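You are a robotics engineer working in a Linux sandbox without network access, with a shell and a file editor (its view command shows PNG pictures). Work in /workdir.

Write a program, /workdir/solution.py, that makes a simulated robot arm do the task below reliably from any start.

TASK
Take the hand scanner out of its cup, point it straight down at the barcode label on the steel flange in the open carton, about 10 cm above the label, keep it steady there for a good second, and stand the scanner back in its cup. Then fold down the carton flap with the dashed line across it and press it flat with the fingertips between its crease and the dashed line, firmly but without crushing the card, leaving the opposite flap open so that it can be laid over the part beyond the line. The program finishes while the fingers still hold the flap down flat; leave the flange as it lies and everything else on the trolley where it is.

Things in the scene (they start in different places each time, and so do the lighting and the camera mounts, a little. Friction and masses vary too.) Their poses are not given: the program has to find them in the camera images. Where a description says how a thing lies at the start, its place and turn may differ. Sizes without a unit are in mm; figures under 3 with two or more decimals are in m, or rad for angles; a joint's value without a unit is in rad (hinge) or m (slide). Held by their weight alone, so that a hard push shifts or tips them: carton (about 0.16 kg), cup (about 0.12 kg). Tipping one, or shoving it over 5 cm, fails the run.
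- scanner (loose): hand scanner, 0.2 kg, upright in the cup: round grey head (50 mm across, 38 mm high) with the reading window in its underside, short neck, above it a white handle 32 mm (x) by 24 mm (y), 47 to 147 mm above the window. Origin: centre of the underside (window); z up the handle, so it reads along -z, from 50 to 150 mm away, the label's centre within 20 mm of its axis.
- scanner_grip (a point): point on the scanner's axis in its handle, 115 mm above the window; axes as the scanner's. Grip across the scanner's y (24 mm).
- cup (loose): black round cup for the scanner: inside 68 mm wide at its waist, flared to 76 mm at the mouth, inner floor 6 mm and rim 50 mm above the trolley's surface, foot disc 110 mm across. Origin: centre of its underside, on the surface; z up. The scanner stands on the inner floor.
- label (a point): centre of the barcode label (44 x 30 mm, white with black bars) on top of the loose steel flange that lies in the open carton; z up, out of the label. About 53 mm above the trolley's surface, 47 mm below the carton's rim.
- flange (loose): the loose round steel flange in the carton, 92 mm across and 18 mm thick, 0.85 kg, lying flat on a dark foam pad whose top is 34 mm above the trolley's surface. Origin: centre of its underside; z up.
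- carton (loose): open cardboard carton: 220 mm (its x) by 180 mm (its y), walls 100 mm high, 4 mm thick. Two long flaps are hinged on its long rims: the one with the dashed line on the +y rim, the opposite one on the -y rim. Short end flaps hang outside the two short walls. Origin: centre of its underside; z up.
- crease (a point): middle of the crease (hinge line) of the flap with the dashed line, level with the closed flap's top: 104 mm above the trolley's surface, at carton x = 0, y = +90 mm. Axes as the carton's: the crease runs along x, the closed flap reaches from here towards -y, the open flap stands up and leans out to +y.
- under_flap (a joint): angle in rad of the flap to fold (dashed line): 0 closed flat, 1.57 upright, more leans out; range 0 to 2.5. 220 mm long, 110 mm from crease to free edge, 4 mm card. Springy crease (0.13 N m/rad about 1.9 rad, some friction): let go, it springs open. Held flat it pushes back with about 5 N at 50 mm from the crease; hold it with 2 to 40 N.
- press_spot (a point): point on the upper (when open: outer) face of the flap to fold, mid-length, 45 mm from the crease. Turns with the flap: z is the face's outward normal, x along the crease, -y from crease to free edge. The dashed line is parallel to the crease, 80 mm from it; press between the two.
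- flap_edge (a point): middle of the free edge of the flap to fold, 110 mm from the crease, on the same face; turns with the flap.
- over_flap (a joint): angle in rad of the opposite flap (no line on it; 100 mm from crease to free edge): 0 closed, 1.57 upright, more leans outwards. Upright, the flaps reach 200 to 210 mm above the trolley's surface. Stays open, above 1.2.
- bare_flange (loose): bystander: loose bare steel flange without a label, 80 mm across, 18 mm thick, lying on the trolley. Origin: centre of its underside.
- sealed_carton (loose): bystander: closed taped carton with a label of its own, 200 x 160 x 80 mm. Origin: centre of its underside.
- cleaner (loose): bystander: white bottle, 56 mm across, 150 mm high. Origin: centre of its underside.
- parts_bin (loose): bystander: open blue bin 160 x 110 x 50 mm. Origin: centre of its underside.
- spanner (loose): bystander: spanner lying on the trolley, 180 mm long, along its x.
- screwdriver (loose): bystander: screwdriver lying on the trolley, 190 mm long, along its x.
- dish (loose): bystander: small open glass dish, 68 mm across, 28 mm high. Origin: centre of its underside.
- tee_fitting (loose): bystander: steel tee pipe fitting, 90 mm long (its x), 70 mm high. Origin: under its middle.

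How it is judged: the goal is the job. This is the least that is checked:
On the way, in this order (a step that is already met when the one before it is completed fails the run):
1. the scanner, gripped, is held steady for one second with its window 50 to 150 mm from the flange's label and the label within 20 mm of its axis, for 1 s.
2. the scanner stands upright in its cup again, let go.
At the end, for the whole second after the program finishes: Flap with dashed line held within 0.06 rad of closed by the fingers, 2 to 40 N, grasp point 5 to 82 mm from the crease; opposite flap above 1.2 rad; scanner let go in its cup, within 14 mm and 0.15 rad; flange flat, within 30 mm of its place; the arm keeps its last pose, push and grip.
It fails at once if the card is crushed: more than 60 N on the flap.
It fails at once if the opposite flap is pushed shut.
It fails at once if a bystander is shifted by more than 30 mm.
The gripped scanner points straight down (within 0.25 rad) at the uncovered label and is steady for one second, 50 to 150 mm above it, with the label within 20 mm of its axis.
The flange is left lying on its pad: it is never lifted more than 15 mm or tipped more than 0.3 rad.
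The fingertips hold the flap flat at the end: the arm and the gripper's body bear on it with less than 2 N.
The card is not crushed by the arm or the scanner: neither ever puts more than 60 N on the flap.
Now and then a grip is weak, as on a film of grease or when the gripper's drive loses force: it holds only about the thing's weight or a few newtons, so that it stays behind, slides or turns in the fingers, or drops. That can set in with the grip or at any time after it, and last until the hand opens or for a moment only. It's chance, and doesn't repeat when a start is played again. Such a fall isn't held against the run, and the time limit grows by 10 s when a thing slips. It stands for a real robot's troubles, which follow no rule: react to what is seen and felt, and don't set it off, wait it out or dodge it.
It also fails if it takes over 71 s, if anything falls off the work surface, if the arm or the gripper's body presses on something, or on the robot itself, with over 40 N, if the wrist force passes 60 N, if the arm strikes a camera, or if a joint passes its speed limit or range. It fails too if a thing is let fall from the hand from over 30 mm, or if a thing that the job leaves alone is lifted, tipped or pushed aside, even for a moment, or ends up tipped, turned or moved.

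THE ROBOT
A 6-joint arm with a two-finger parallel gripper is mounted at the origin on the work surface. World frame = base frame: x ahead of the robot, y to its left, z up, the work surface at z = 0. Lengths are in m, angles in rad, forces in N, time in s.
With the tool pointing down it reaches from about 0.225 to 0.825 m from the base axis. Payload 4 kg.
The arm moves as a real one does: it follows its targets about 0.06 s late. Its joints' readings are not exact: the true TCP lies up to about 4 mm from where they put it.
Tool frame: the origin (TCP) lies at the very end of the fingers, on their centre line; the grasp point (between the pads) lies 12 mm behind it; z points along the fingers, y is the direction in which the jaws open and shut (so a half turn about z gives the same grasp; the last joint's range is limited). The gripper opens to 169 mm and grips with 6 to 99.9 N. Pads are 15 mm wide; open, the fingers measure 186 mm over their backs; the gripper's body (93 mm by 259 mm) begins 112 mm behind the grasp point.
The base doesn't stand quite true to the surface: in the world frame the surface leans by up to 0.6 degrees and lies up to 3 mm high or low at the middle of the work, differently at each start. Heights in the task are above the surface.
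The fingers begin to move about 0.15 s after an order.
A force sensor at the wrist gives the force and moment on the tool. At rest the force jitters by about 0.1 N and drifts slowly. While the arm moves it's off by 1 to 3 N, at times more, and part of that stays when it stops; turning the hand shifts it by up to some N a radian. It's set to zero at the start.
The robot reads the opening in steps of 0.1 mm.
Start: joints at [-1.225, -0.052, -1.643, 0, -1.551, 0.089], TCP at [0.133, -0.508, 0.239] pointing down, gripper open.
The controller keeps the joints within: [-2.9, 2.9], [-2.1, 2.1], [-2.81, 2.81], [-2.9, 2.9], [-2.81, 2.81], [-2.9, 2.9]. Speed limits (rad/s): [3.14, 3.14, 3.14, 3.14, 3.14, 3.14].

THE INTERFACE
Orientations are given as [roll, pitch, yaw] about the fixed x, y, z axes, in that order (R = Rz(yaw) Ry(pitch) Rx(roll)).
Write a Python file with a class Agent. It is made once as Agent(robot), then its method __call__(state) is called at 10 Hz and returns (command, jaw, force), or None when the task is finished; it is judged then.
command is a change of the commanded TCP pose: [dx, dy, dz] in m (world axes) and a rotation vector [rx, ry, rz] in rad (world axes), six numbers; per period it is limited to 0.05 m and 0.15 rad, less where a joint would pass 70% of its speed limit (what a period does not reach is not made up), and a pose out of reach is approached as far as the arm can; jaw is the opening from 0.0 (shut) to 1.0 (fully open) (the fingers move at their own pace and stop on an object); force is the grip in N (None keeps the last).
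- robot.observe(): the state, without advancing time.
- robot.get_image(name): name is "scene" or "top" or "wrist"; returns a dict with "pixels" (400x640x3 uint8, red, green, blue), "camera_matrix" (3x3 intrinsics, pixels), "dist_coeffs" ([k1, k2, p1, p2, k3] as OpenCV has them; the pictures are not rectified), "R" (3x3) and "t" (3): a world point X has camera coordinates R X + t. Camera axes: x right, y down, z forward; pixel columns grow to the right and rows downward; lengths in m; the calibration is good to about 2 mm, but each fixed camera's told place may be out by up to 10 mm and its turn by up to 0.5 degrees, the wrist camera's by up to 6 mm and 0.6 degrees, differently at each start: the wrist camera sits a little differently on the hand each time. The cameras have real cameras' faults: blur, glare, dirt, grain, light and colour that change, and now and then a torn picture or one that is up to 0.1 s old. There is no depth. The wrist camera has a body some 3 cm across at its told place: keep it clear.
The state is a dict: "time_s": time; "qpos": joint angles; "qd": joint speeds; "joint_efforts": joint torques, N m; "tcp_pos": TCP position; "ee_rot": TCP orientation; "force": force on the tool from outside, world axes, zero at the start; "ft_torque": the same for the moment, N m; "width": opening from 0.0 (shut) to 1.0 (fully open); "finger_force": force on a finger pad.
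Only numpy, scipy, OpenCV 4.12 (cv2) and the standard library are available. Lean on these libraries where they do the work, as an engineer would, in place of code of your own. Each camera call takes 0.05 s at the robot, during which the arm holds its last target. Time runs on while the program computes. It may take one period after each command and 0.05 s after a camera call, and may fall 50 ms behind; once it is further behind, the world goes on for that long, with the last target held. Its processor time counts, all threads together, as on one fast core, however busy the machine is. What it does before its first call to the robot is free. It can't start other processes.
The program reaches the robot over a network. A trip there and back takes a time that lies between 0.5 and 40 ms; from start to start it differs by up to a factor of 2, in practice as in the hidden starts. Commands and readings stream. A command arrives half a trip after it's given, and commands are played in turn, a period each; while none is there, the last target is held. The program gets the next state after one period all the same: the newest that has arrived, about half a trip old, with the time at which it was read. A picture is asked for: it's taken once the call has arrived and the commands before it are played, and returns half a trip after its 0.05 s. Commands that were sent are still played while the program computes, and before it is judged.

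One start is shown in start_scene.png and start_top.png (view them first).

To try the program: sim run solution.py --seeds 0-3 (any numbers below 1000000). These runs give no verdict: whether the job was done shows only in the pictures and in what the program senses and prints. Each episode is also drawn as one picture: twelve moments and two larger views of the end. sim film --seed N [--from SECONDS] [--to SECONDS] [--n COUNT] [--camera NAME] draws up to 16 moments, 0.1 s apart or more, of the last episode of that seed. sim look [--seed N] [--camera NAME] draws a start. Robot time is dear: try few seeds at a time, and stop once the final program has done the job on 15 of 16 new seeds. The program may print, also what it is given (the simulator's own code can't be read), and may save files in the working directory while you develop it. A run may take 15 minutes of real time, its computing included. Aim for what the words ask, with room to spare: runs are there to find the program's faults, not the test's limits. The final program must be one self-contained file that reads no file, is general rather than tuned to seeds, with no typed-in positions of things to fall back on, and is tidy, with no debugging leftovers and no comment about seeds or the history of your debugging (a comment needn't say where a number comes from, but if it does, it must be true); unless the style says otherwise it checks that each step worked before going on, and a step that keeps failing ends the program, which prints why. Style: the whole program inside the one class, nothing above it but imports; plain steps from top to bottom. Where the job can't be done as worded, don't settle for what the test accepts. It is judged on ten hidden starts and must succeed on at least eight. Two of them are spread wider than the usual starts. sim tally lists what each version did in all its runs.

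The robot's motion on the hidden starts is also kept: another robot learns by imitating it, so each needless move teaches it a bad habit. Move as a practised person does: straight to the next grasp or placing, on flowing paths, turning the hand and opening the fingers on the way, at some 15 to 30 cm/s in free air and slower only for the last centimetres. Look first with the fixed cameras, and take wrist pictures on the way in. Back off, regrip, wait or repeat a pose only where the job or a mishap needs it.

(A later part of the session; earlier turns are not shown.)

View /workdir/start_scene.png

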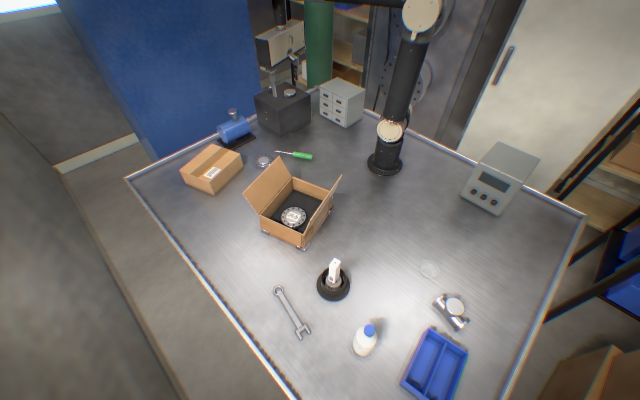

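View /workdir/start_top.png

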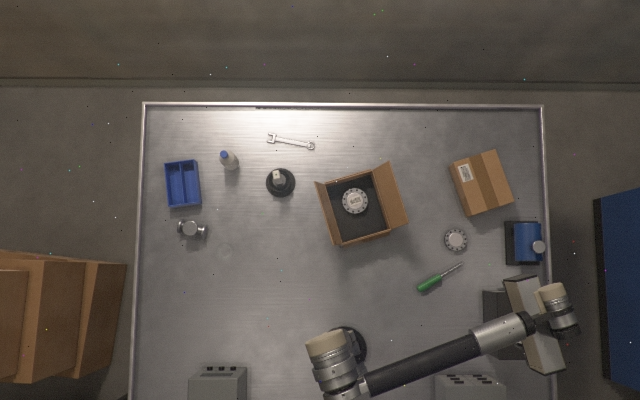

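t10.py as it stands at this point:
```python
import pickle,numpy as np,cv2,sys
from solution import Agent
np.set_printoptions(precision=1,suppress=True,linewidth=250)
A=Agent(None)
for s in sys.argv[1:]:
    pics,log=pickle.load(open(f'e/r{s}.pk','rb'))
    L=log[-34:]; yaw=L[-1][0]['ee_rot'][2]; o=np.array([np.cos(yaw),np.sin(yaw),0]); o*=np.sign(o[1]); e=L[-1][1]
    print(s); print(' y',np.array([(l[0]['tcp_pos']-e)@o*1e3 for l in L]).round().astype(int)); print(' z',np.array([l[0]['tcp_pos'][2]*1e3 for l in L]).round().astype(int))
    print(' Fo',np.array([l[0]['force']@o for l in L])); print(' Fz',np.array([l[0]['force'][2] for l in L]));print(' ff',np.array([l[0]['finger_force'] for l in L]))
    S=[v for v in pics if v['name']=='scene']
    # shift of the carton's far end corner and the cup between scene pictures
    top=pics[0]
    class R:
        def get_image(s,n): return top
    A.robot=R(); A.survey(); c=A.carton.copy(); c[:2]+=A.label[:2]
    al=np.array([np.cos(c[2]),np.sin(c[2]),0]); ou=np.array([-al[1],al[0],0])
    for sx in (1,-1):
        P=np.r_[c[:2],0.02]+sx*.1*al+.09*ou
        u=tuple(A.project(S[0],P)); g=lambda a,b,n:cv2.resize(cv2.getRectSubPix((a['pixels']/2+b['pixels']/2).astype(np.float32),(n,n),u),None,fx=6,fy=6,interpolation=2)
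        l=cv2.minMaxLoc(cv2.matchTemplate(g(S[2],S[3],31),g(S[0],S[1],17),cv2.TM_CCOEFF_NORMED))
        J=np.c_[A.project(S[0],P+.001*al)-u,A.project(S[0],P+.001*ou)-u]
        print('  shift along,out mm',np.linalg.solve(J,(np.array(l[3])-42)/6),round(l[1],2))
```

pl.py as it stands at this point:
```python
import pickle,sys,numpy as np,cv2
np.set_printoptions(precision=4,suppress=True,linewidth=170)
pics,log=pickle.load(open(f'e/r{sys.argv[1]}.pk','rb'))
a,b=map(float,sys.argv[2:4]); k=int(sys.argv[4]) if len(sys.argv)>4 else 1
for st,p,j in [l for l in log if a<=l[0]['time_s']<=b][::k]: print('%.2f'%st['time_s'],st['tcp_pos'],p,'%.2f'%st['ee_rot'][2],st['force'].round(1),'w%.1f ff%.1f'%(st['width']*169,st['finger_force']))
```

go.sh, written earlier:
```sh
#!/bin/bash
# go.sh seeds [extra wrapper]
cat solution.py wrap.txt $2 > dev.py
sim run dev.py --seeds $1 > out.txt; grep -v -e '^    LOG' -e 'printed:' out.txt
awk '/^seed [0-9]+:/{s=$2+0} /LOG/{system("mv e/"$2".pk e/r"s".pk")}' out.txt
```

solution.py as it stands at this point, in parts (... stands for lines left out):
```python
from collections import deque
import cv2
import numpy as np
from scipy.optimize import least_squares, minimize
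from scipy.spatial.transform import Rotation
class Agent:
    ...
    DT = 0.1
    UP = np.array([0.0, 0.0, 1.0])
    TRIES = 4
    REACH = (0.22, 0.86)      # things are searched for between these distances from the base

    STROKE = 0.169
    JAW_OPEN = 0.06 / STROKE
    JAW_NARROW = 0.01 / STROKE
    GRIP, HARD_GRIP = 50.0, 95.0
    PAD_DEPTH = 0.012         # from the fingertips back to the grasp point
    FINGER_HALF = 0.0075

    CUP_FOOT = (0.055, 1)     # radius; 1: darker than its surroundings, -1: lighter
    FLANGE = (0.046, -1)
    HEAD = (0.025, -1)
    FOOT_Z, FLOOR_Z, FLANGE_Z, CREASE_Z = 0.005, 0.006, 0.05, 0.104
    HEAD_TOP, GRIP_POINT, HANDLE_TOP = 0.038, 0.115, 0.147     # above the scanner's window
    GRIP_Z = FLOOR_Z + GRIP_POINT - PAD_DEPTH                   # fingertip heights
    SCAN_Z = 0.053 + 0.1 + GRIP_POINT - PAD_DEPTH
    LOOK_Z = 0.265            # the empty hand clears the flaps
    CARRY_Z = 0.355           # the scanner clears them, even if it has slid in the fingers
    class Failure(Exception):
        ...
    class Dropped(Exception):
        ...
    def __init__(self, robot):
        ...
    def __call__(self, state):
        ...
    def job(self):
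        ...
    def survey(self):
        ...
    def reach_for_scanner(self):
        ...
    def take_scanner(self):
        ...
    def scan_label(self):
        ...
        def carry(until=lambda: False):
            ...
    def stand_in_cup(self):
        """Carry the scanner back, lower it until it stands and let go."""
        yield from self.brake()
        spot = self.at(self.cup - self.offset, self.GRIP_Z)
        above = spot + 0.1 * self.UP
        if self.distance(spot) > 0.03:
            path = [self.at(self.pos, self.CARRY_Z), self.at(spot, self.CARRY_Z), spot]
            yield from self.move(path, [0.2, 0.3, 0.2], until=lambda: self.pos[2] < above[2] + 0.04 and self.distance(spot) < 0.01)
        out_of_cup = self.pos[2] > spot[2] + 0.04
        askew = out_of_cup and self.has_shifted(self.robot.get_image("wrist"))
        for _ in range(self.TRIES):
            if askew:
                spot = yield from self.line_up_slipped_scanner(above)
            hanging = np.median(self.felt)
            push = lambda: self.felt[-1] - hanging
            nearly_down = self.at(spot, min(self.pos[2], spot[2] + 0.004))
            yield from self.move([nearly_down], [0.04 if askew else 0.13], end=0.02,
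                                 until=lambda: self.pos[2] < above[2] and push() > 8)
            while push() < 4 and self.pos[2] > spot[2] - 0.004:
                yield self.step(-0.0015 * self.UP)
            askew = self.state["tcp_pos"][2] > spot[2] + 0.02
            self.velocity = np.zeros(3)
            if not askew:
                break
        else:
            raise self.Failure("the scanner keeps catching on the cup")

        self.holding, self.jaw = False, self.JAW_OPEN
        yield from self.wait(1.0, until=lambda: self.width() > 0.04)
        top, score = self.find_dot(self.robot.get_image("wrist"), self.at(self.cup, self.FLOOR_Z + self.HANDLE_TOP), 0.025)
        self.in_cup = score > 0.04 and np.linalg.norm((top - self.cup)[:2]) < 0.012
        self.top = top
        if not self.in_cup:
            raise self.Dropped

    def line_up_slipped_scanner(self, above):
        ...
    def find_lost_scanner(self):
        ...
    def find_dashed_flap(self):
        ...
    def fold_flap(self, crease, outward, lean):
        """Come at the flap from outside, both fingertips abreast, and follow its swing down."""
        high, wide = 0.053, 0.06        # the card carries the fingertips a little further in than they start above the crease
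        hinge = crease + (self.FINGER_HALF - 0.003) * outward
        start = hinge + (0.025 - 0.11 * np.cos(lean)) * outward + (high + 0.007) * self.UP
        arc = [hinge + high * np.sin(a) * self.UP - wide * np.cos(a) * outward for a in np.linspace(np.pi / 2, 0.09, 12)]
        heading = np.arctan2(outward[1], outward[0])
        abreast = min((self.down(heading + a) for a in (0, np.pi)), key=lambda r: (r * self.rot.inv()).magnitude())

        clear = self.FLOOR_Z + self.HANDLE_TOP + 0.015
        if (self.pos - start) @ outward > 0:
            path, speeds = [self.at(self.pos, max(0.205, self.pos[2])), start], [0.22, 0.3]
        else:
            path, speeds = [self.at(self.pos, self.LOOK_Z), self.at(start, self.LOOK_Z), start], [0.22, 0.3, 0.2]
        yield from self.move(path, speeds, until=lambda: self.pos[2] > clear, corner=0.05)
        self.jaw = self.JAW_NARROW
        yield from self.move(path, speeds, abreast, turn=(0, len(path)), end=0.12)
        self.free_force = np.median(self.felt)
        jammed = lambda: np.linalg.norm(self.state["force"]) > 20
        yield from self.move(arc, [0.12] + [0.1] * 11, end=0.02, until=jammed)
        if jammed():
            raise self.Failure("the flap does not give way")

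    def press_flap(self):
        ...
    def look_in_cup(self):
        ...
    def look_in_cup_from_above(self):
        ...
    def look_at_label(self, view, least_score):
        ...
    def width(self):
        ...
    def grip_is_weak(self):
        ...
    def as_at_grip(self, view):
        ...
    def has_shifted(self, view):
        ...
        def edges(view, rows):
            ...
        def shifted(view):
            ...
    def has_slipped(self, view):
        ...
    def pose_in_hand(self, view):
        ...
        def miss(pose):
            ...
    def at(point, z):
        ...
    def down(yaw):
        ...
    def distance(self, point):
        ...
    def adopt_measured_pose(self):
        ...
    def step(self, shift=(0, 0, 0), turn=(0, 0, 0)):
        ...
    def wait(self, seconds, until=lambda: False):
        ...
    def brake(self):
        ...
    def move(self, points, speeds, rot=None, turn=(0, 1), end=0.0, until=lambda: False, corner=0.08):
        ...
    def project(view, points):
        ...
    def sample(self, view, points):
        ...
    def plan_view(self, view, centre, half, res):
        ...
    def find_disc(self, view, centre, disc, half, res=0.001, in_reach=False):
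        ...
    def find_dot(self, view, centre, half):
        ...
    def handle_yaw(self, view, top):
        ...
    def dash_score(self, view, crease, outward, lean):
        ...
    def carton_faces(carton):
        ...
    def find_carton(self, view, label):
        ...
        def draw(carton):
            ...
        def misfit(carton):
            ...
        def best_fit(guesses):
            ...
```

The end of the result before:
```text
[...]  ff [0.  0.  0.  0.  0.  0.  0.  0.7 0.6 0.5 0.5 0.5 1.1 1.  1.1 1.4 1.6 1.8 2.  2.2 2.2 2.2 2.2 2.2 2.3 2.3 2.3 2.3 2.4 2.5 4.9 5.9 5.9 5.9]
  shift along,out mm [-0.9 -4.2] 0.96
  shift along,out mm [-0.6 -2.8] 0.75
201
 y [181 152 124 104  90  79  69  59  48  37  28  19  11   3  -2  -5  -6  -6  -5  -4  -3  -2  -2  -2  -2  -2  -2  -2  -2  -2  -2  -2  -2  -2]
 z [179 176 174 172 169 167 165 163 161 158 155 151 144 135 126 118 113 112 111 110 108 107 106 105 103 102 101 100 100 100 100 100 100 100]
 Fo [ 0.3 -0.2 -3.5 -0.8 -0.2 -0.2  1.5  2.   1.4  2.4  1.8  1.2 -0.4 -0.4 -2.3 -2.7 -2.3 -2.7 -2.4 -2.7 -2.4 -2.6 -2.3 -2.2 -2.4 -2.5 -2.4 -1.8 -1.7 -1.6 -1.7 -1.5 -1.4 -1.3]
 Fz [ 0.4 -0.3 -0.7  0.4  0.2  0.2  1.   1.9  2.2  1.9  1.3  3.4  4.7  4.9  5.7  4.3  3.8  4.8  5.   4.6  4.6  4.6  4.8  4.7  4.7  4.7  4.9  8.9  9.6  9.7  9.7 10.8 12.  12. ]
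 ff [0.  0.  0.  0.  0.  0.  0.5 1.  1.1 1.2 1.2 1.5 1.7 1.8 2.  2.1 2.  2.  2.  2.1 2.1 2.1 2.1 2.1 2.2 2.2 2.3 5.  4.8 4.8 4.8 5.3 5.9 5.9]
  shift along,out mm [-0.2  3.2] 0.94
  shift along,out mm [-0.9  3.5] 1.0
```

```bash
cd /workdir; python3 - <<'E'
s=open('solution.py').read()
a=s.index("        high, wide = 0.053"); b=s.index("        heading = np.arctan2(outward[1]")
s=s[:a]+'''        # Starting high and sliding towards the crease keeps the sideways push too small to shove the carton.
        angles = np.linspace(np.pi / 2, 0.09, 12)
        radii = np.interp(angles, [0.09, 0.4, np.pi / 2], [0.058, 0.056, 0.074])
        hinge = crease + (self.FINGER_HALF - 0.003) * outward
        arc = [hinge + r * (np.sin(a) * self.UP - np.cos(a) * outward) for a, r in zip(angles, radii)]
        start = hinge + (0.025 - 0.11 * np.cos(lean)) * outward + min(radii[0], 0.11 * np.sin(lean) - 0.022) * self.UP
'''+s[b:]
open('solution.py','w').write(s)
E
./go.sh 300-303 i3.txt | grep -e Done -e Stop -e grip; sim tally | tail -1; python3 t10.py 300 301 302 303
```

```text
    Done: holding the flap flat with 16 N.
    Done: holding the flap flat with 12 N.
    Done: holding the flap flat with 13 N.
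    Done: holding the flap flat with 14 N.
The program as it stands hasn't run.
300
 y [190 181 171 162 154 144 135 128 120 109  97  84  71  58  47  37  28  21  14   7   4   1  -2  -3  -3  -2  -1  -1  -1  -1  -1  -1  -1  -1]
 z [195 192 190 188 186 184 182 179 178 178 179 179 179 178 176 171 166 159 152 143 133 123 114 109 108 107 106 104 103 102 102 102 102 102]
 Fo [ 0.2 -1.5 -0.6  0.3 -0.8 -0.5  0.7  0.7  0.9  1.2  3.9  0.7  0.7  1.   0.7  1.   0.7 -0.1 -0.4 -2.6 -1.4 -2.7 -2.8 -2.6 -2.7 -2.9 -1.4 -2.2 -2.5 -2.1 -1.7 -1.6 -1.6 -1.5]
 Fz [-0.4  0.8  1.2 -0.3 -0.1 -0.2  1.7  0.7  0.   0.3  1.7  0.6  0.5  1.2  3.4  2.7  3.2  4.   4.6  4.8  4.5  4.7  3.5  3.3  4.3  4.3  4.1  4.2  4.6  8.4 13.6 15.7 15.6 15.6]
 ff [0.  0.  0.  0.  0.  0.  0.  0.  0.  0.  0.5 0.5 0.7 0.8 0.9 1.  1.2 1.3 1.4 1.6 1.8 2.  2.  1.9 1.9 2.  2.  2.  2.1 4.  6.7 7.9 7.8 7.8]
  shift along,out mm [-0.1  0.9] 0.83
  shift along,out mm [-1.4 -0.9] 0.92
301
 y [144 132 121 111 100  88  75  64  53  43  35  27  19  12   7   4   1  -2  -2  -2  -2  -1  -1  -1  -1  -1  -1  -1  -1  -1  -1  -1  -1  -1]
 z [172 173 174 175 176 177 178 179 178 175 170 165 158 152 143 133 123 115 111 109 108 107 106 104 103 102 101 100 100 100 100 100 100 100]
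 Fo [ 0.9 -0.1 -0.2  0.8  1.2  0.5  0.8  1.   0.8  1.5  1.4  0.1  0.2  0.1 -0.3 -1.8 -2.2 -3.  -2.3 -2.  -2.1 -2.  -2.  -2.1 -2.1 -2.1 -2.1 -1.9 -1.7 -1.6 -1.7 -1.5 -1.4 -1.3]
 Fz [-1.1 -0.5 -0.2  1.6  1.3  1.2  1.3  1.   2.3  1.7  2.3  3.6  3.   4.1  4.7  5.2  5.5  5.   3.9  5.   4.7  4.3  4.5  4.3  4.6  4.4  4.9  9.4 10.8 10.6 10.8 11.6 12.7 12.7]
 ff [0.  0.  0.  0.5 0.5 0.5 0.5 0.5 0.8 0.9 1.  1.1 1.2 1.4 1.6 1.8 2.1 2.1 2.  2.  2.1 2.1 2.1 2.1 2.2 2.2 2.3 4.6 5.3 5.3 5.3 5.7 6.3 6.3]
  shift along,out mm [-1.6  3.4] 0.92
  shift along,out mm [-27.6 -19.7] 0.3
302
 y [304 276 248 220 193 166 140 121 108  97  86  76  64  53  43  34  26  19  12   6   3   0  -2  -3  -3  -3  -3  -3  -3  -3  -3  -3  -3  -3]
 z [195 194 191 188 186 184 182 181 180 180 180 180 179 178 176 172 166 159 150 141 132 123 114 110 109 108 107 106 104 103 103 103 103 103]
 Fo [-0.6 -1.4 -0.1 -0.9 -0.1 -0.2 -0.5 -1.4 -0.4 -0.3  1.2  3.1  0.9  1.2  1.3  1.2  1.   0.1 -0.3 -3.2 -2.  -2.2 -2.5 -2.6 -2.6 -2.3 -2.7 -2.2 -2.4 -2.5 -2.9 -2.8 -2.9 -2.8]
 Fz [-0.6  1.  -0.7 -1.  -0.7 -0.5  0.5 -0.6 -0.6  0.   1.2  1.1  1.4  2.2  1.6  2.7  4.1  4.   3.7  5.   4.8  4.9  3.6  3.5  4.5  4.6  4.5  4.6  4.4  4.6 10.5 12.  12.1 12.1]
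 ff [0.  0.  0.  0.  0.  0.  0.  0.  0.  0.  0.5 0.5 0.7 0.8 0.9 1.  1.2 1.3 1.5 1.7 1.8 2.  2.1 2.  2.  2.1 2.1 2.1 2.1 2.3 5.4 6.  6.1 6.1]
  shift along,out mm [0.4 2.4] 0.9
  shift along,out mm [-0.8  1.9] 0.98
303
 y [225 205 185 165 145 125 111 100  89  79  68  56  46  37  28  21  14   8   5   2  -1  -2  -2  -3  -2  -2  -1  -1  -1  -1  -1  -1  -1  -1]
 z [191 189 187 186 184 182 180 179 180 180 180 179 176 172 166 160 152 143 133 123 115 110 109 108 107 106 105 103 102 101 101 101 101 101]
 Fo [ 0.3  0.3  1.6  0.4  0.6 -3.1 -0.1  1.3  1.8  0.8  2.   1.6  2.3  1.8  1.3  0.7  0.7 -3.  -1.  -0.7 -1.9 -2.1 -1.8 -2.6 -2.1 -2.3 -2.8 -2.6 -2.7 -2.3 -3.  -3.  -3.  -3.1]
 Fz [ 1.6 -0.5 -0.3 -1.3  0.5  0.7  0.2  0.   1.   1.4  1.4  2.1  3.1  3.4  3.5  4.   4.4  5.4  5.1  6.2  4.4  3.8  4.6  4.2  4.5  4.5  4.5  4.6  4.6  6.2 12.  14.1 14.2 14.2]
 ff [0.  0.  0.  0.  0.  0.  0.  0.  0.5 0.5 0.5 0.8 0.9 1.  1.1 1.2 1.4 1.6 1.8 2.  2.  2.  2.  2.  2.  2.  2.1 2.1 2.1 3.8 5.9 7.  7.  7. ]
  shift along,out mm [1.2 2.4] 0.98
  shift along,out mm [0.7 3.3] 0.99
```

```bash
cd /workdir; sed -i 's/\[0.058, 0.056, 0.074\]/[0.06, 0.057, 0.074]/' solution.py; sim run solution.py --seeds 400-407 | grep -v -e printed; sim tally | tail -1
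```

```bash
cd /workdir; sim run solution.py --seeds 408-415 | grep -v -e printed; sim tally | tail -1
python3 -c "
import cv2,numpy as np,glob
im=[cv2.imread(glob.glob(f'pics/film_*_{s}.png')[0])[675:] for s in range(400,416)]
im=[np.hstack([cv2.resize(i[90:350,50:550],None,fx=.6,fy=.6,interpolation=3),cv2.resize(i[130:286,740:1040],(300,156))]) for i in im]
im+=[im[0]*0]*2
cv2.imwrite('pics/a.png',np.vstack([np.hstack(im[k:k+3]) for k in range(0,18,3)]))"
```

View /workdir/pics/a.png

```text
seed 400: ran (19.91 s, 0.63 s of it while the program computed)
  peaks (forces smoothed over 0.04 s; joint_speed as a share of its limit): {'wrist_N': 17.01, 'joint_speed': 0.47}
    Done: holding the flap flat with 16 N.
seed 401: ran (22.09 s, 0.68 s of it while the program computed)
  peaks (forces smoothed over 0.04 s; joint_speed as a share of its limit): {'wrist_N': 13.36, 'joint_speed': 0.29}
    Done: holding the flap flat with 13 N.
seed 402: ran (19.63 s, 0.57 s of it while the program computed)
  peaks (forces smoothed over 0.04 s; joint_speed as a share of its limit): {'wrist_N': 13.39, 'joint_speed': 0.47}
    Done: holding the flap flat with 13 N.
seed 403: ran (19.58 s, 0.62 s of it while the program computed)
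  peaks (forces smoothed over 0.04 s; joint_speed as a share of its limit): {'wrist_N': 14.59, 'joint_speed': 0.42}
    Done: holding the flap flat with 14 N.
seed 404: ran (21.92 s, 0.24 s of it while the program computed)
  peaks (forces smoothed over 0.04 s; joint_speed as a share of its limit): {'wrist_N': 12.78, 'joint_speed': 0.34}
    Done: holding the flap flat with 13 N.
seed 405: ran (22.16 s, 0.43 s of it while the program computed)
  peaks (forces smoothed over 0.04 s; joint_speed as a share of its limit): {'wrist_N': 11.81, 'joint_speed': 0.44}
    Done: holding the flap flat with 12 N.
seed 406: ran (21.77 s, 0.29 s of it while the program computed)
  peaks (forces smoothed over 0.04 s; joint_speed as a share of its limit): {'wrist_N': 13.37, 'joint_speed': 0.44}
    Done: holding the flap flat with 13 N.
seed 407: ran (24.37 s, 1.04 s of it while the program computed)
  peaks (forces smoothed over 0.04 s; joint_speed as a share of its limit): {'wrist_N': 16.96, 'joint_speed': 0.43}
    Done: holding the flap flat with 16 N.
seed 400 drawn, picture: /workdir/pics/film_88_400.png
seed 401 drawn, picture: /workdir/pics/film_88_401.png
seed 402 drawn, picture: /workdir/pics/film_88_402.png
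seed 403 drawn, picture: /workdir/pics/film_88_403.png
seed 404 drawn, picture: /workdir/pics/film_88_404.png
seed 405 drawn, picture: /workdir/pics/film_88_405.png
seed 406 drawn, picture: /workdir/pics/film_88_406.png
seed 407 drawn, picture: /workdir/pics/film_88_407.png
8 run
version 16, solution.py as it stands: 8 runs, on seeds 400-407; peak wrist force 17 N, highest fall 0 mm, largest shift of a thing to be left alone 3 mm
```

```text
seed 408: ran (21.46 s, 0.68 s of it while the program computed)
  peaks (forces smoothed over 0.04 s; joint_speed as a share of its limit): {'wrist_N': 15.09, 'joint_speed': 0.48}
    Done: holding the flap flat with 14 N.
seed 409: ran (29.66 s, 0.72 s of it while the program computed)
  peaks (forces smoothed over 0.04 s; joint_speed as a share of its limit): {'wrist_N': 50.05, 'joint_speed': 0.33}
    The grip is failing at 6.6 s; setting the scanner down to grip it anew.
    The scanner has slid 45 mm and turned -0.11 rad in the fingers.
    Done: holding the flap flat with 12 N.
seed 410: ran (22.02 s, 0.74 s of it while the program computed)
  peaks (forces smoothed over 0.04 s; joint_speed as a share of its limit): {'wrist_N': 13.11, 'joint_speed': 0.5}
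    Done: holding the flap flat with 12 N.
seed 411: ran (29.55 s, 0.57 s of it while the program computed)
  peaks (forces smoothed over 0.04 s; joint_speed as a share of its limit): {'wrist_N': 15.24, 'joint_speed': 0.53}
    The grip is failing at 8.1 s; setting the scanner down to grip it anew.
    The scanner has slid 5 mm and turned -0.07 rad in the fingers.
    Done: holding the flap flat with 14 N.
seed 412: ran (20.31 s, 0.33 s of it while the program computed)
  peaks (forces smoothed over 0.04 s; joint_speed as a share of its limit): {'wrist_N': 17.8, 'joint_speed': 0.51}
    Done: holding the flap flat with 17 N.
seed 413: ran (22.99 s, 1.45 s of it while the program computed)
  peaks (forces smoothed over 0.04 s; joint_speed as a share of its limit): {'wrist_N': 17.01, 'joint_speed': 0.34}
    Done: holding the flap flat with 16 N.
seed 414: ran (19.85 s, 0.33 s of it while the program computed)
  peaks (forces smoothed over 0.04 s; joint_speed as a share of its limit): {'wrist_N': 16.29, 'joint_speed': 0.45}
    Done: holding the flap flat with 16 N.
seed 415: ran (19.8 s, 0.26 s of it while the program computed)
  peaks (forces smoothed over 0.04 s; joint_speed as a share of its limit): {'wrist_N': 11.65, 'joint_speed': 0.45}
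    Done: holding the flap flat with 12 N.
seed 408 drawn, picture: /workdir/pics/film_96_408.png
seed 409 drawn, picture: /workdir/pics/film_96_409.png
seed 410 drawn, picture: /workdir/pics/film_96_410.png
seed 411 drawn, picture: /workdir/pics/film_96_411.png
seed 412 drawn, picture: /workdir/pics/film_96_412.png
seed 413 drawn, picture: /workdir/pics/film_96_413.png
seed 414 drawn, picture: /workdir/pics/film_96_414.png
seed 415 drawn, picture: /workdir/pics/film_96_415.png
8 run
version 16, solution.py as it stands: 16 runs, on seeds 400-415; peak wrist force 50 N, highest fall 6 mm, largest shift of a thing to be left alone 6 mm
```

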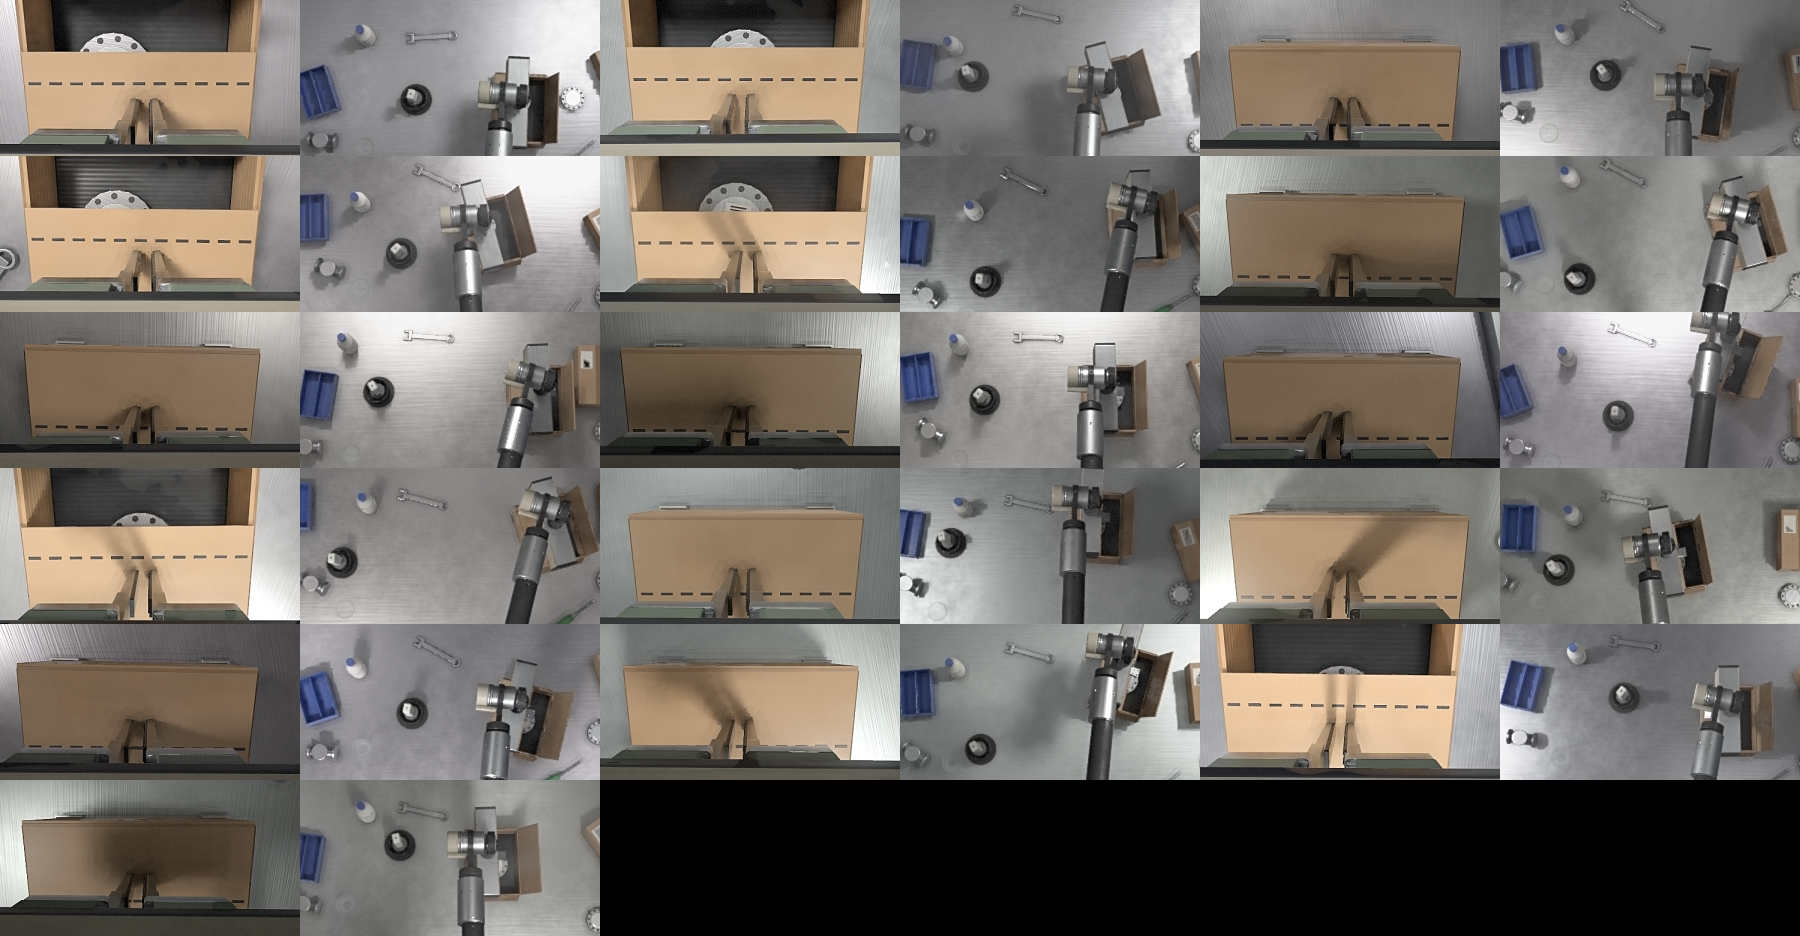

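```bash
cd /workdir; sim film --seed 409 --from 6.0 --to 12 --n 16 --camera wrist;sim film --seed 409 --from 6.0 --to 12 --n 16 --camera scene
```

```text
picture: /workdir/pics/part_3_409.png
picture: /workdir/pics/part_4_409.png
```

View /workdir/pics/part_3_409.png

View /workdir/pics/part_4_409.png

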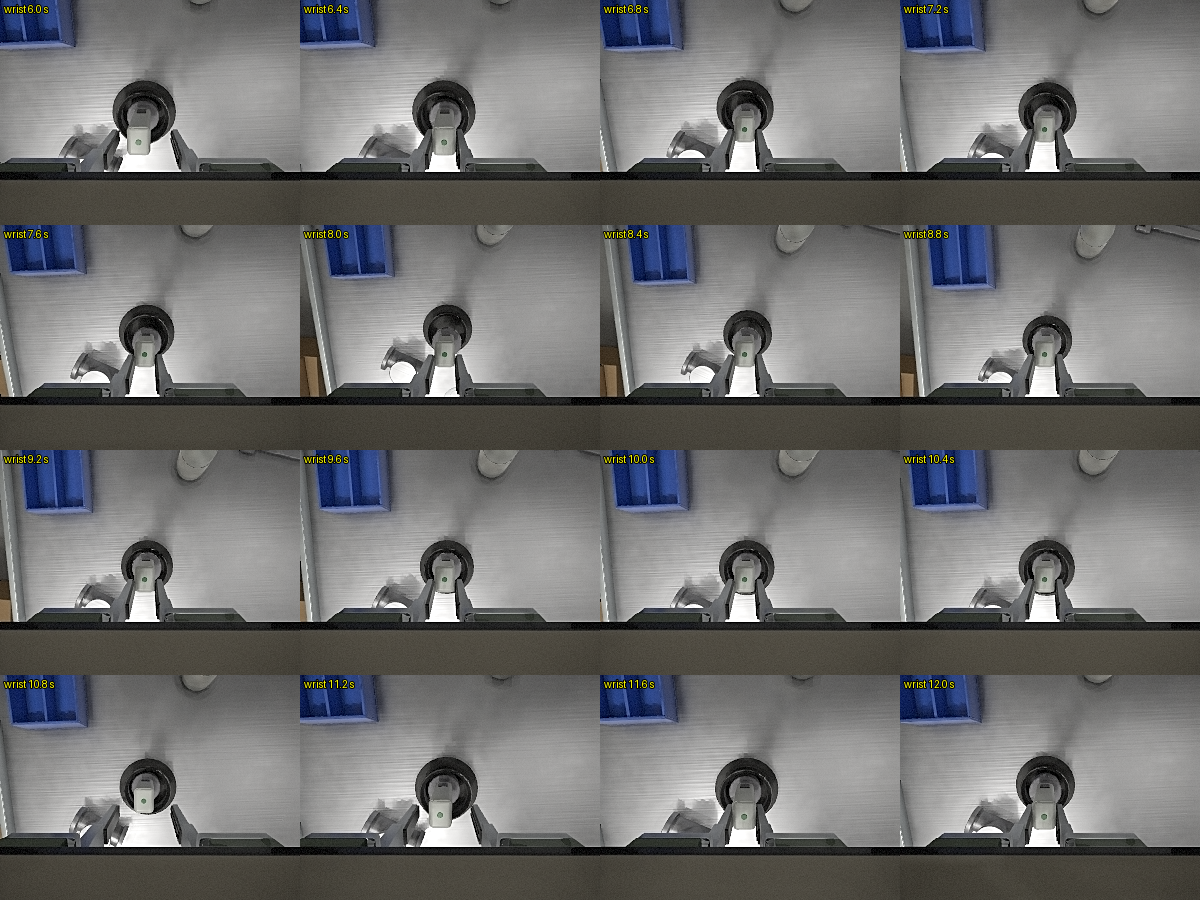

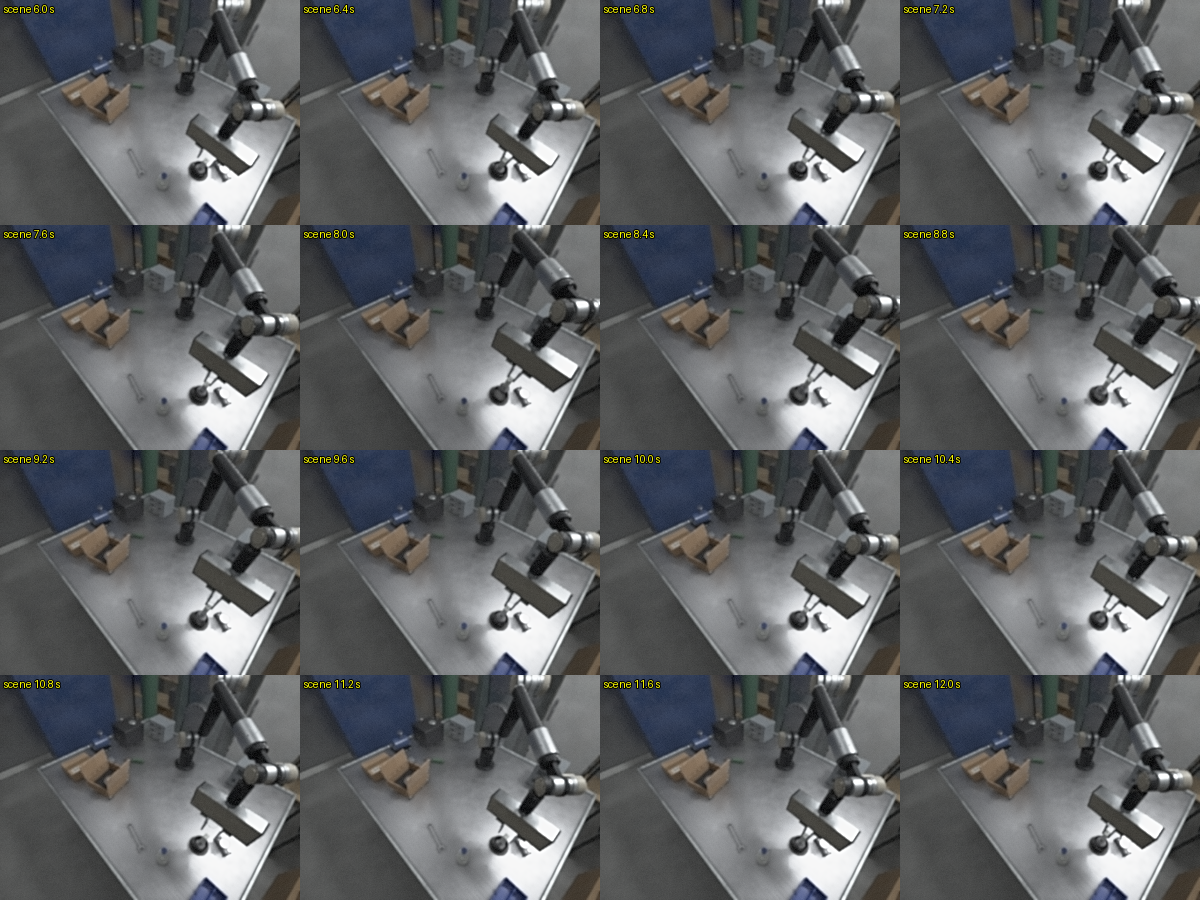

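```bash
cd /workdir; python3 - <<'E'
s=open('solution.py').read()
a=s.index("        out_of_cup = self.pos[2]"); b=s.index("        else:\n            raise self.Failure(\"the scanner keeps catching")
s=s[:a]+'''        out_of_cup = self.pos[2] > spot[2] + 0.04       # if it never left the cup, it is only felt down again
        askew = out_of_cup and self.has_shifted(self.robot.get_image("wrist"))
        for _ in range(self.TRIES):
            if askew:
                spot = yield from self.line_up_slipped_scanner(above)
            doubt, speed = (0.01, 0.03) if askew else (0.004, 0.13)
            hanging = np.median(self.felt)
            push = lambda: self.felt[-1] - hanging
            if out_of_cup:
                yield from self.move([spot + doubt * self.UP], [speed], end=0.02,
                                     until=lambda: self.pos[2] < above[2] and push() > 8)
            while push() < 4 and self.pos[2] > spot[2] - doubt:
                yield self.step(-0.0015 * self.UP)
            self.velocity = np.zeros(3)
            askew = out_of_cup and self.state["tcp_pos"][2] > spot[2] + 0.02
            if not askew:
                break
'''+s[b:]
s=s.replace("GRIP, HARD_GRIP = 50.0, 95.0","GRIP, HARD_GRIP = 28.0, 70.0")
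open('solution.py','w').write(s)
E
cat > i4.txt <<'E'

_B2 = Agent
class Agent(_B2):
    k = None
    def __call__(s, st):
        a = super().__call__(st)
        if a is not None and s.holding and s.k is None: s.k = 0
        if a is not None and s.k is not None and s.k < 3:
            s.k += 1
            return a[0], 0.027 / 0.169, a[2]
        return a
E
cat > i5.txt <<'E'

_B2 = Agent
class Agent(_B2):
    once = False
    def has_shifted(s, v): return False if s.once == 1 else super().has_shifted(v)
    def line_up_slipped_scanner(s, a):
        s.once = 2
        return (yield from super().line_up_slipped_scanner(a))
    def take_scanner(s):
        yield from super().take_scanner()
        if s.once: return
        s.once = 1; s.jaw = s.JAW_OPEN; yield from s.wait(0.4)
        yield from s.move([s.pos + 0.025 * s.UP], [0.1]); s.jaw = 0; yield from s.wait(0.6)
E
./go.sh 409 i4.txt;  python3 pl.py 409 6 10; ./go.sh 401 i5.txt
```

```text
seed 409: ran (25.72 s, 0.26 s of it while the program computed)
  peaks (forces smoothed over 0.04 s; joint_speed as a share of its limit): {'wrist_N': 12.76, 'joint_speed': 0.33}
    The grip is failing at 6.0 s; setting the scanner down to grip it anew.
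    Done: holding the flap flat with 13 N.
seed 409 drawn, picture: /workdir/pics/film_97_409.png
1 run
6.03 [0.4832 0.4592 0.114 ] [0.486  0.462  0.1238] -0.04 [ 0.1 -0.3 -2.6] w25.3 ff0.0
6.20 [0.4848 0.4611 0.1252] [0.486  0.462  0.1238] -0.04 [0.7 1.2 1.2] w27.0 ff0.0
6.30 [0.4844 0.4606 0.1256] [0.486  0.462  0.1223] -0.04 [ 0.1 -0.   0. ] w27.0 ff0.0
6.40 [0.4844 0.4605 0.1257] [0.486  0.462  0.1208] -0.04 [-0.1  0.3 -0.2] w24.2 ff0.2
6.50 [0.4845 0.4606 0.1256] [0.486  0.462  0.1193] -0.04 [ 0.2  0.1 -0.8] w23.6 ff69.9
6.60 [0.4845 0.4606 0.1256] [0.486  0.462  0.1193] -0.04 [-0.7 -0.1  4.2] w23.6 ff69.9
6.70 [0.4846 0.4609 0.1255] [0.486  0.462  0.1193] -0.04 [-0.9 -0.9  8.9] w23.6 ff69.9
6.80 [0.4848 0.4611 0.1251] [0.486  0.462  0.1193] -0.04 [0.8 0.  0.5] w26.4 ff0.0
6.90 [0.4854 0.4615 0.124 ] [0.484  0.46   0.1186] -0.04 [ 0.4  0.  -0.3] w47.0 ff0.0
7.06 [0.4845 0.4606 0.1223] [0.4835 0.4595 0.1125] -0.04 [1.2 1.  0.2] w59.5 ff0.0
7.16 [0.4818 0.4578 0.119 ] [0.4835 0.4595 0.109 ] -0.04 [-0.1 -0.4  0.9] w59.9 ff0.0
7.26 [0.4812 0.4573 0.1141] [0.4835 0.4595 0.109 ] -0.04 [-0.2 -0.1 -0.3] w60.0 ff0.0
7.36 [0.4815 0.4576 0.1124] [0.4835 0.4595 0.109 ] -0.04 [-0.  -0.1 -0. ] w60.0 ff0.0
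7.46 [0.4817 0.4579 0.1124] [0.4835 0.4595 0.109 ] -0.04 [0.4 0.2 0.2] w57.1 ff0.0
7.56 [0.4817 0.4579 0.1124] [0.4835 0.4595 0.109 ] -0.04 [ 0.3 -0.   0.2] w36.7 ff0.0
7.66 [0.482  0.4585 0.1122] [0.4835 0.4595 0.1126] -0.04 [0.1 0.7 1. ] w23.9 ff27.7
7.83 [0.4819 0.4585 0.1122] [0.4835 0.4595 0.1231] -0.04 [0.2 0.3 2. ] w23.9 ff27.7
7.92 [0.4809 0.4574 0.1144] [0.4835 0.4595 0.1408] -0.04 [-0.  -0.2 -2.8] w23.9 ff27.7
8.03 [0.4798 0.4563 0.1258] [0.4835 0.4595 0.1648] -0.04 [-0.1  0.1 -3. ] w23.9 ff27.7
8.12 [0.4809 0.4574 0.1465] [0.4835 0.4595 0.1899] -0.04 [ 1.1  0.5 -1.9] w23.9 ff27.7
8.22 [0.4819 0.4585 0.1716] [0.4835 0.4595 0.2151] -0.04 [ 0.5  0.8 -1.1] w23.9 ff27.7
8.39 [0.4816 0.4584 0.1984] [0.4835 0.4595 0.2402] -0.04 [-0.5  0.3 -6.9] w23.9 ff27.7
8.49 [0.4807 0.4573 0.2216] [0.4835 0.4595 0.2653] -0.04 [-0.1 -0.2 -1.7] w23.9 ff27.7
8.59 [0.4818 0.4585 0.2476] [0.4836 0.4587 0.2904] -0.04 [ 1.6  1.1 -1.9] w23.9 ff27.7
8.69 [0.4817 0.4585 0.2746] [0.4842 0.453  0.3142] -0.04 [ 0.1  1.2 -0.3] w23.9 ff27.7
8.79 [0.4811 0.4576 0.2999] [0.4855 0.4423 0.3321] -0.04 [ 2.  1. -1.] w23.9 ff27.7
8.89 [0.4808 0.4524 0.3214] [0.4873 0.4266 0.3448] -0.03 [ 0.6  1.5 -1.7] w23.9 ff27.7
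8.99 [0.4822 0.4403 0.3367] [0.4898 0.4048 0.3527] -0.03 [-0.4  1.6 -1. ] w23.9 ff27.7
9.09 [0.4852 0.4226 0.3492] [0.4931 0.3761 0.355 ] -0.03 [ 0.6  1.4 -0.1] w23.9 ff27.7
9.19 [0.4888 0.3982 0.3572] [0.4965 0.3461 0.355 ] -0.04 [0.8 1.  0.1] w23.9 ff27.7
9.29 [0.4918 0.368  0.3593] [0.4999 0.3162 0.355 ] -0.04 [ 0.7 -0.1 -0.6] w23.9 ff27.7
9.39 [0.4946 0.3366 0.3594] [0.5034 0.2862 0.355 ] -0.04 [-0.6  0.5 -0.6] w23.9 ff27.7
9.49 [0.4982 0.3058 0.3594] [0.5068 0.2563 0.355 ] -0.04 [-0.2  0.4 -1.1] w23.9 ff27.7
9.59 [0.502  0.2752 0.3594] [0.5102 0.2263 0.355 ] -0.04 [-0.1  0.1 -1.4] w23.9 ff27.7
9.69 [0.5053 0.2452 0.3594] [0.5137 0.1964 0.355 ] -0.04 [-0.3 -0.2 -0.6] w23.9 ff27.7
9.79 [0.5086 0.2154 0.3595] [0.5171 0.1664 0.355 ] -0.04 [-0.6  0.8 -1.2] w23.9 ff27.7
9.89 [0.512  0.1855 0.3595] [0.5206 0.1365 0.355 ] -0.04 [ 0.5 -0.4 -1.9] w23.9 ff27.7
9.99 [0.5154 0.1556 0.3595] [0.524  0.1065 0.355 ] -0.04 [ 1.   0.6 -1.9] w23.9 ff27.7
seed 401: ran (26.13 s, 0.25 s of it while the program computed)
  peaks (forces smoothed over 0.04 s; joint_speed as a share of its limit): {'wrist_N': 42.68, 'joint_speed': 0.29}
    The scanner has slid 23 mm and turned -0.04 rad in the fingers.
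    Done: holding the flap flat with 13 N.
seed 401 drawn, picture: /workdir/pics/film_98_401.png
1 run
```

```bash
cd /workdir; sim run solution.py --seeds 500-507 | grep -v -e printed -e drawn; sim run solution.py --seeds 508-515 | grep -v -e printed -e drawn; sim tally | tail -1
python3 -c "
import cv2,numpy as np,glob
im=[cv2.imread(glob.glob(f'pics/film_*_{s}.png')[0])[675:] for s in range(500,516)]
im=[np.hstack([cv2.resize(i[90:350,50:550],None,fx=.6,fy=.6,interpolation=3),cv2.resize(i[130:286,740:1040],(300,156))]) for i in im]
im+=[im[0]*0]*2
cv2.imwrite('pics/a.png',np.vstack([np.hstack(im[k:k+3]) for k in range(0,18,3)]))"
```

View /workdir/pics/a.png

```text
seed 500: ran (20.57 s, 0.68 s of it while the program computed)
  peaks (forces smoothed over 0.04 s; joint_speed as a share of its limit): {'wrist_N': 13.19, 'joint_speed': 0.45}
    Done: holding the flap flat with 13 N.
seed 501: ran (21.17 s, 0.67 s of it while the program computed)
  peaks (forces smoothed over 0.04 s; joint_speed as a share of its limit): {'wrist_N': 16.52, 'joint_speed': 0.45}
    Done: holding the flap flat with 15 N.
seed 502: ran (21.27 s, 0.65 s of it while the program computed)
  peaks (forces smoothed over 0.04 s; joint_speed as a share of its limit): {'wrist_N': 12.22, 'joint_speed': 0.51}
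    Done: holding the flap flat with 11 N.
seed 503: ran (21.76 s, 0.6 s of it while the program computed)
  peaks (forces smoothed over 0.04 s; joint_speed as a share of its limit): {'wrist_N': 15.3, 'joint_speed': 0.49}
    Done: holding the flap flat with 15 N.
seed 504: ran (21.37 s, 0.45 s of it while the program computed)
  peaks (forces smoothed over 0.04 s; joint_speed as a share of its limit): {'wrist_N': 13.92, 'joint_speed': 0.47}
    Done: holding the flap flat with 14 N.
seed 505: ran (20.04 s, 0.44 s of it while the program computed)
  peaks (forces smoothed over 0.04 s; joint_speed as a share of its limit): {'wrist_N': 12.42, 'joint_speed': 0.42}
    Done: holding the flap flat with 13 N.
seed 506: ran (37.58 s, 1.05 s of it while the program computed)
  peaks (forces smoothed over 0.04 s; joint_speed as a share of its limit): {'wrist_N': 11.85, 'joint_speed': 0.26}
    The grip is failing at 8.8 s; setting the scanner down to grip it anew.
    The grip is failing at 16.4 s; setting the scanner down to grip it anew.
    The grip is failing at 24.1 s; setting the scanner down to grip it anew.
    The grip is failing at 31.7 s; setting the scanner down to grip it anew.
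    Stopped at 36.2 s: the scanner keeps slipping.
seed 507: ran (21.22 s, 0.43 s of it while the program computed)
  peaks (forces smoothed over 0.04 s; joint_speed as a share of its limit): {'wrist_N': 15.77, 'joint_speed': 0.41}
    Done: holding the flap flat with 15 N.
8 run
seed 508: ran (22.59 s, 0.58 s of it while the program computed)
  peaks (forces smoothed over 0.04 s; joint_speed as a share of its limit): {'wrist_N': 12.63, 'joint_speed': 0.35}
    Done: holding the flap flat with 12 N.
seed 509: ran (21.32 s, 0.63 s of it while the program computed)
  peaks (forces smoothed over 0.04 s; joint_speed as a share of its limit): {'wrist_N': 13.84, 'joint_speed': 0.52}
    Done: holding the flap flat with 14 N.
seed 510: ran (21.86 s, 0.63 s of it while the program computed)
  peaks (forces smoothed over 0.04 s; joint_speed as a share of its limit): {'wrist_N': 13.69, 'joint_speed': 0.43}
    Done: holding the flap flat with 13 N.
seed 511: ran (21.12 s, 0.66 s of it while the program computed)
  peaks (forces smoothed over 0.04 s; joint_speed as a share of its limit): {'wrist_N': 11.72, 'joint_speed': 0.29}
    Done: holding the flap flat with 11 N.
seed 512: ran (19.95 s, 0.24 s of it while the program computed)
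  peaks (forces smoothed over 0.04 s; joint_speed as a share of its limit): {'wrist_N': 15.88, 'joint_speed': 0.51}
    Done: holding the flap flat with 15 N.
seed 513: ran (21.63 s, 0.4 s of it while the program computed)
  peaks (forces smoothed over 0.04 s; joint_speed as a share of its limit): {'wrist_N': 10.88, 'joint_speed': 0.42}
    Done: holding the flap flat with 11 N.
seed 514: ran (20.73 s, 0.53 s of it while the program computed)
  peaks (forces smoothed over 0.04 s; joint_speed as a share of its limit): {'wrist_N': 12.53, 'joint_speed': 0.43}
    Done: holding the flap flat with 12 N.
seed 515: ran (22.49 s, 0.62 s of it while the program computed)
  peaks (forces smoothed over 0.04 s; joint_speed as a share of its limit): {'wrist_N': 13.72, 'joint_speed': 0.28}
    Done: holding the flap flat with 14 N.
8 run
version 19, solution.py as it stands: 16 runs, on seeds 500-515; peak wrist force 16 N, highest fall 0 mm, largest shift of a thing to be left alone 4 mm
```

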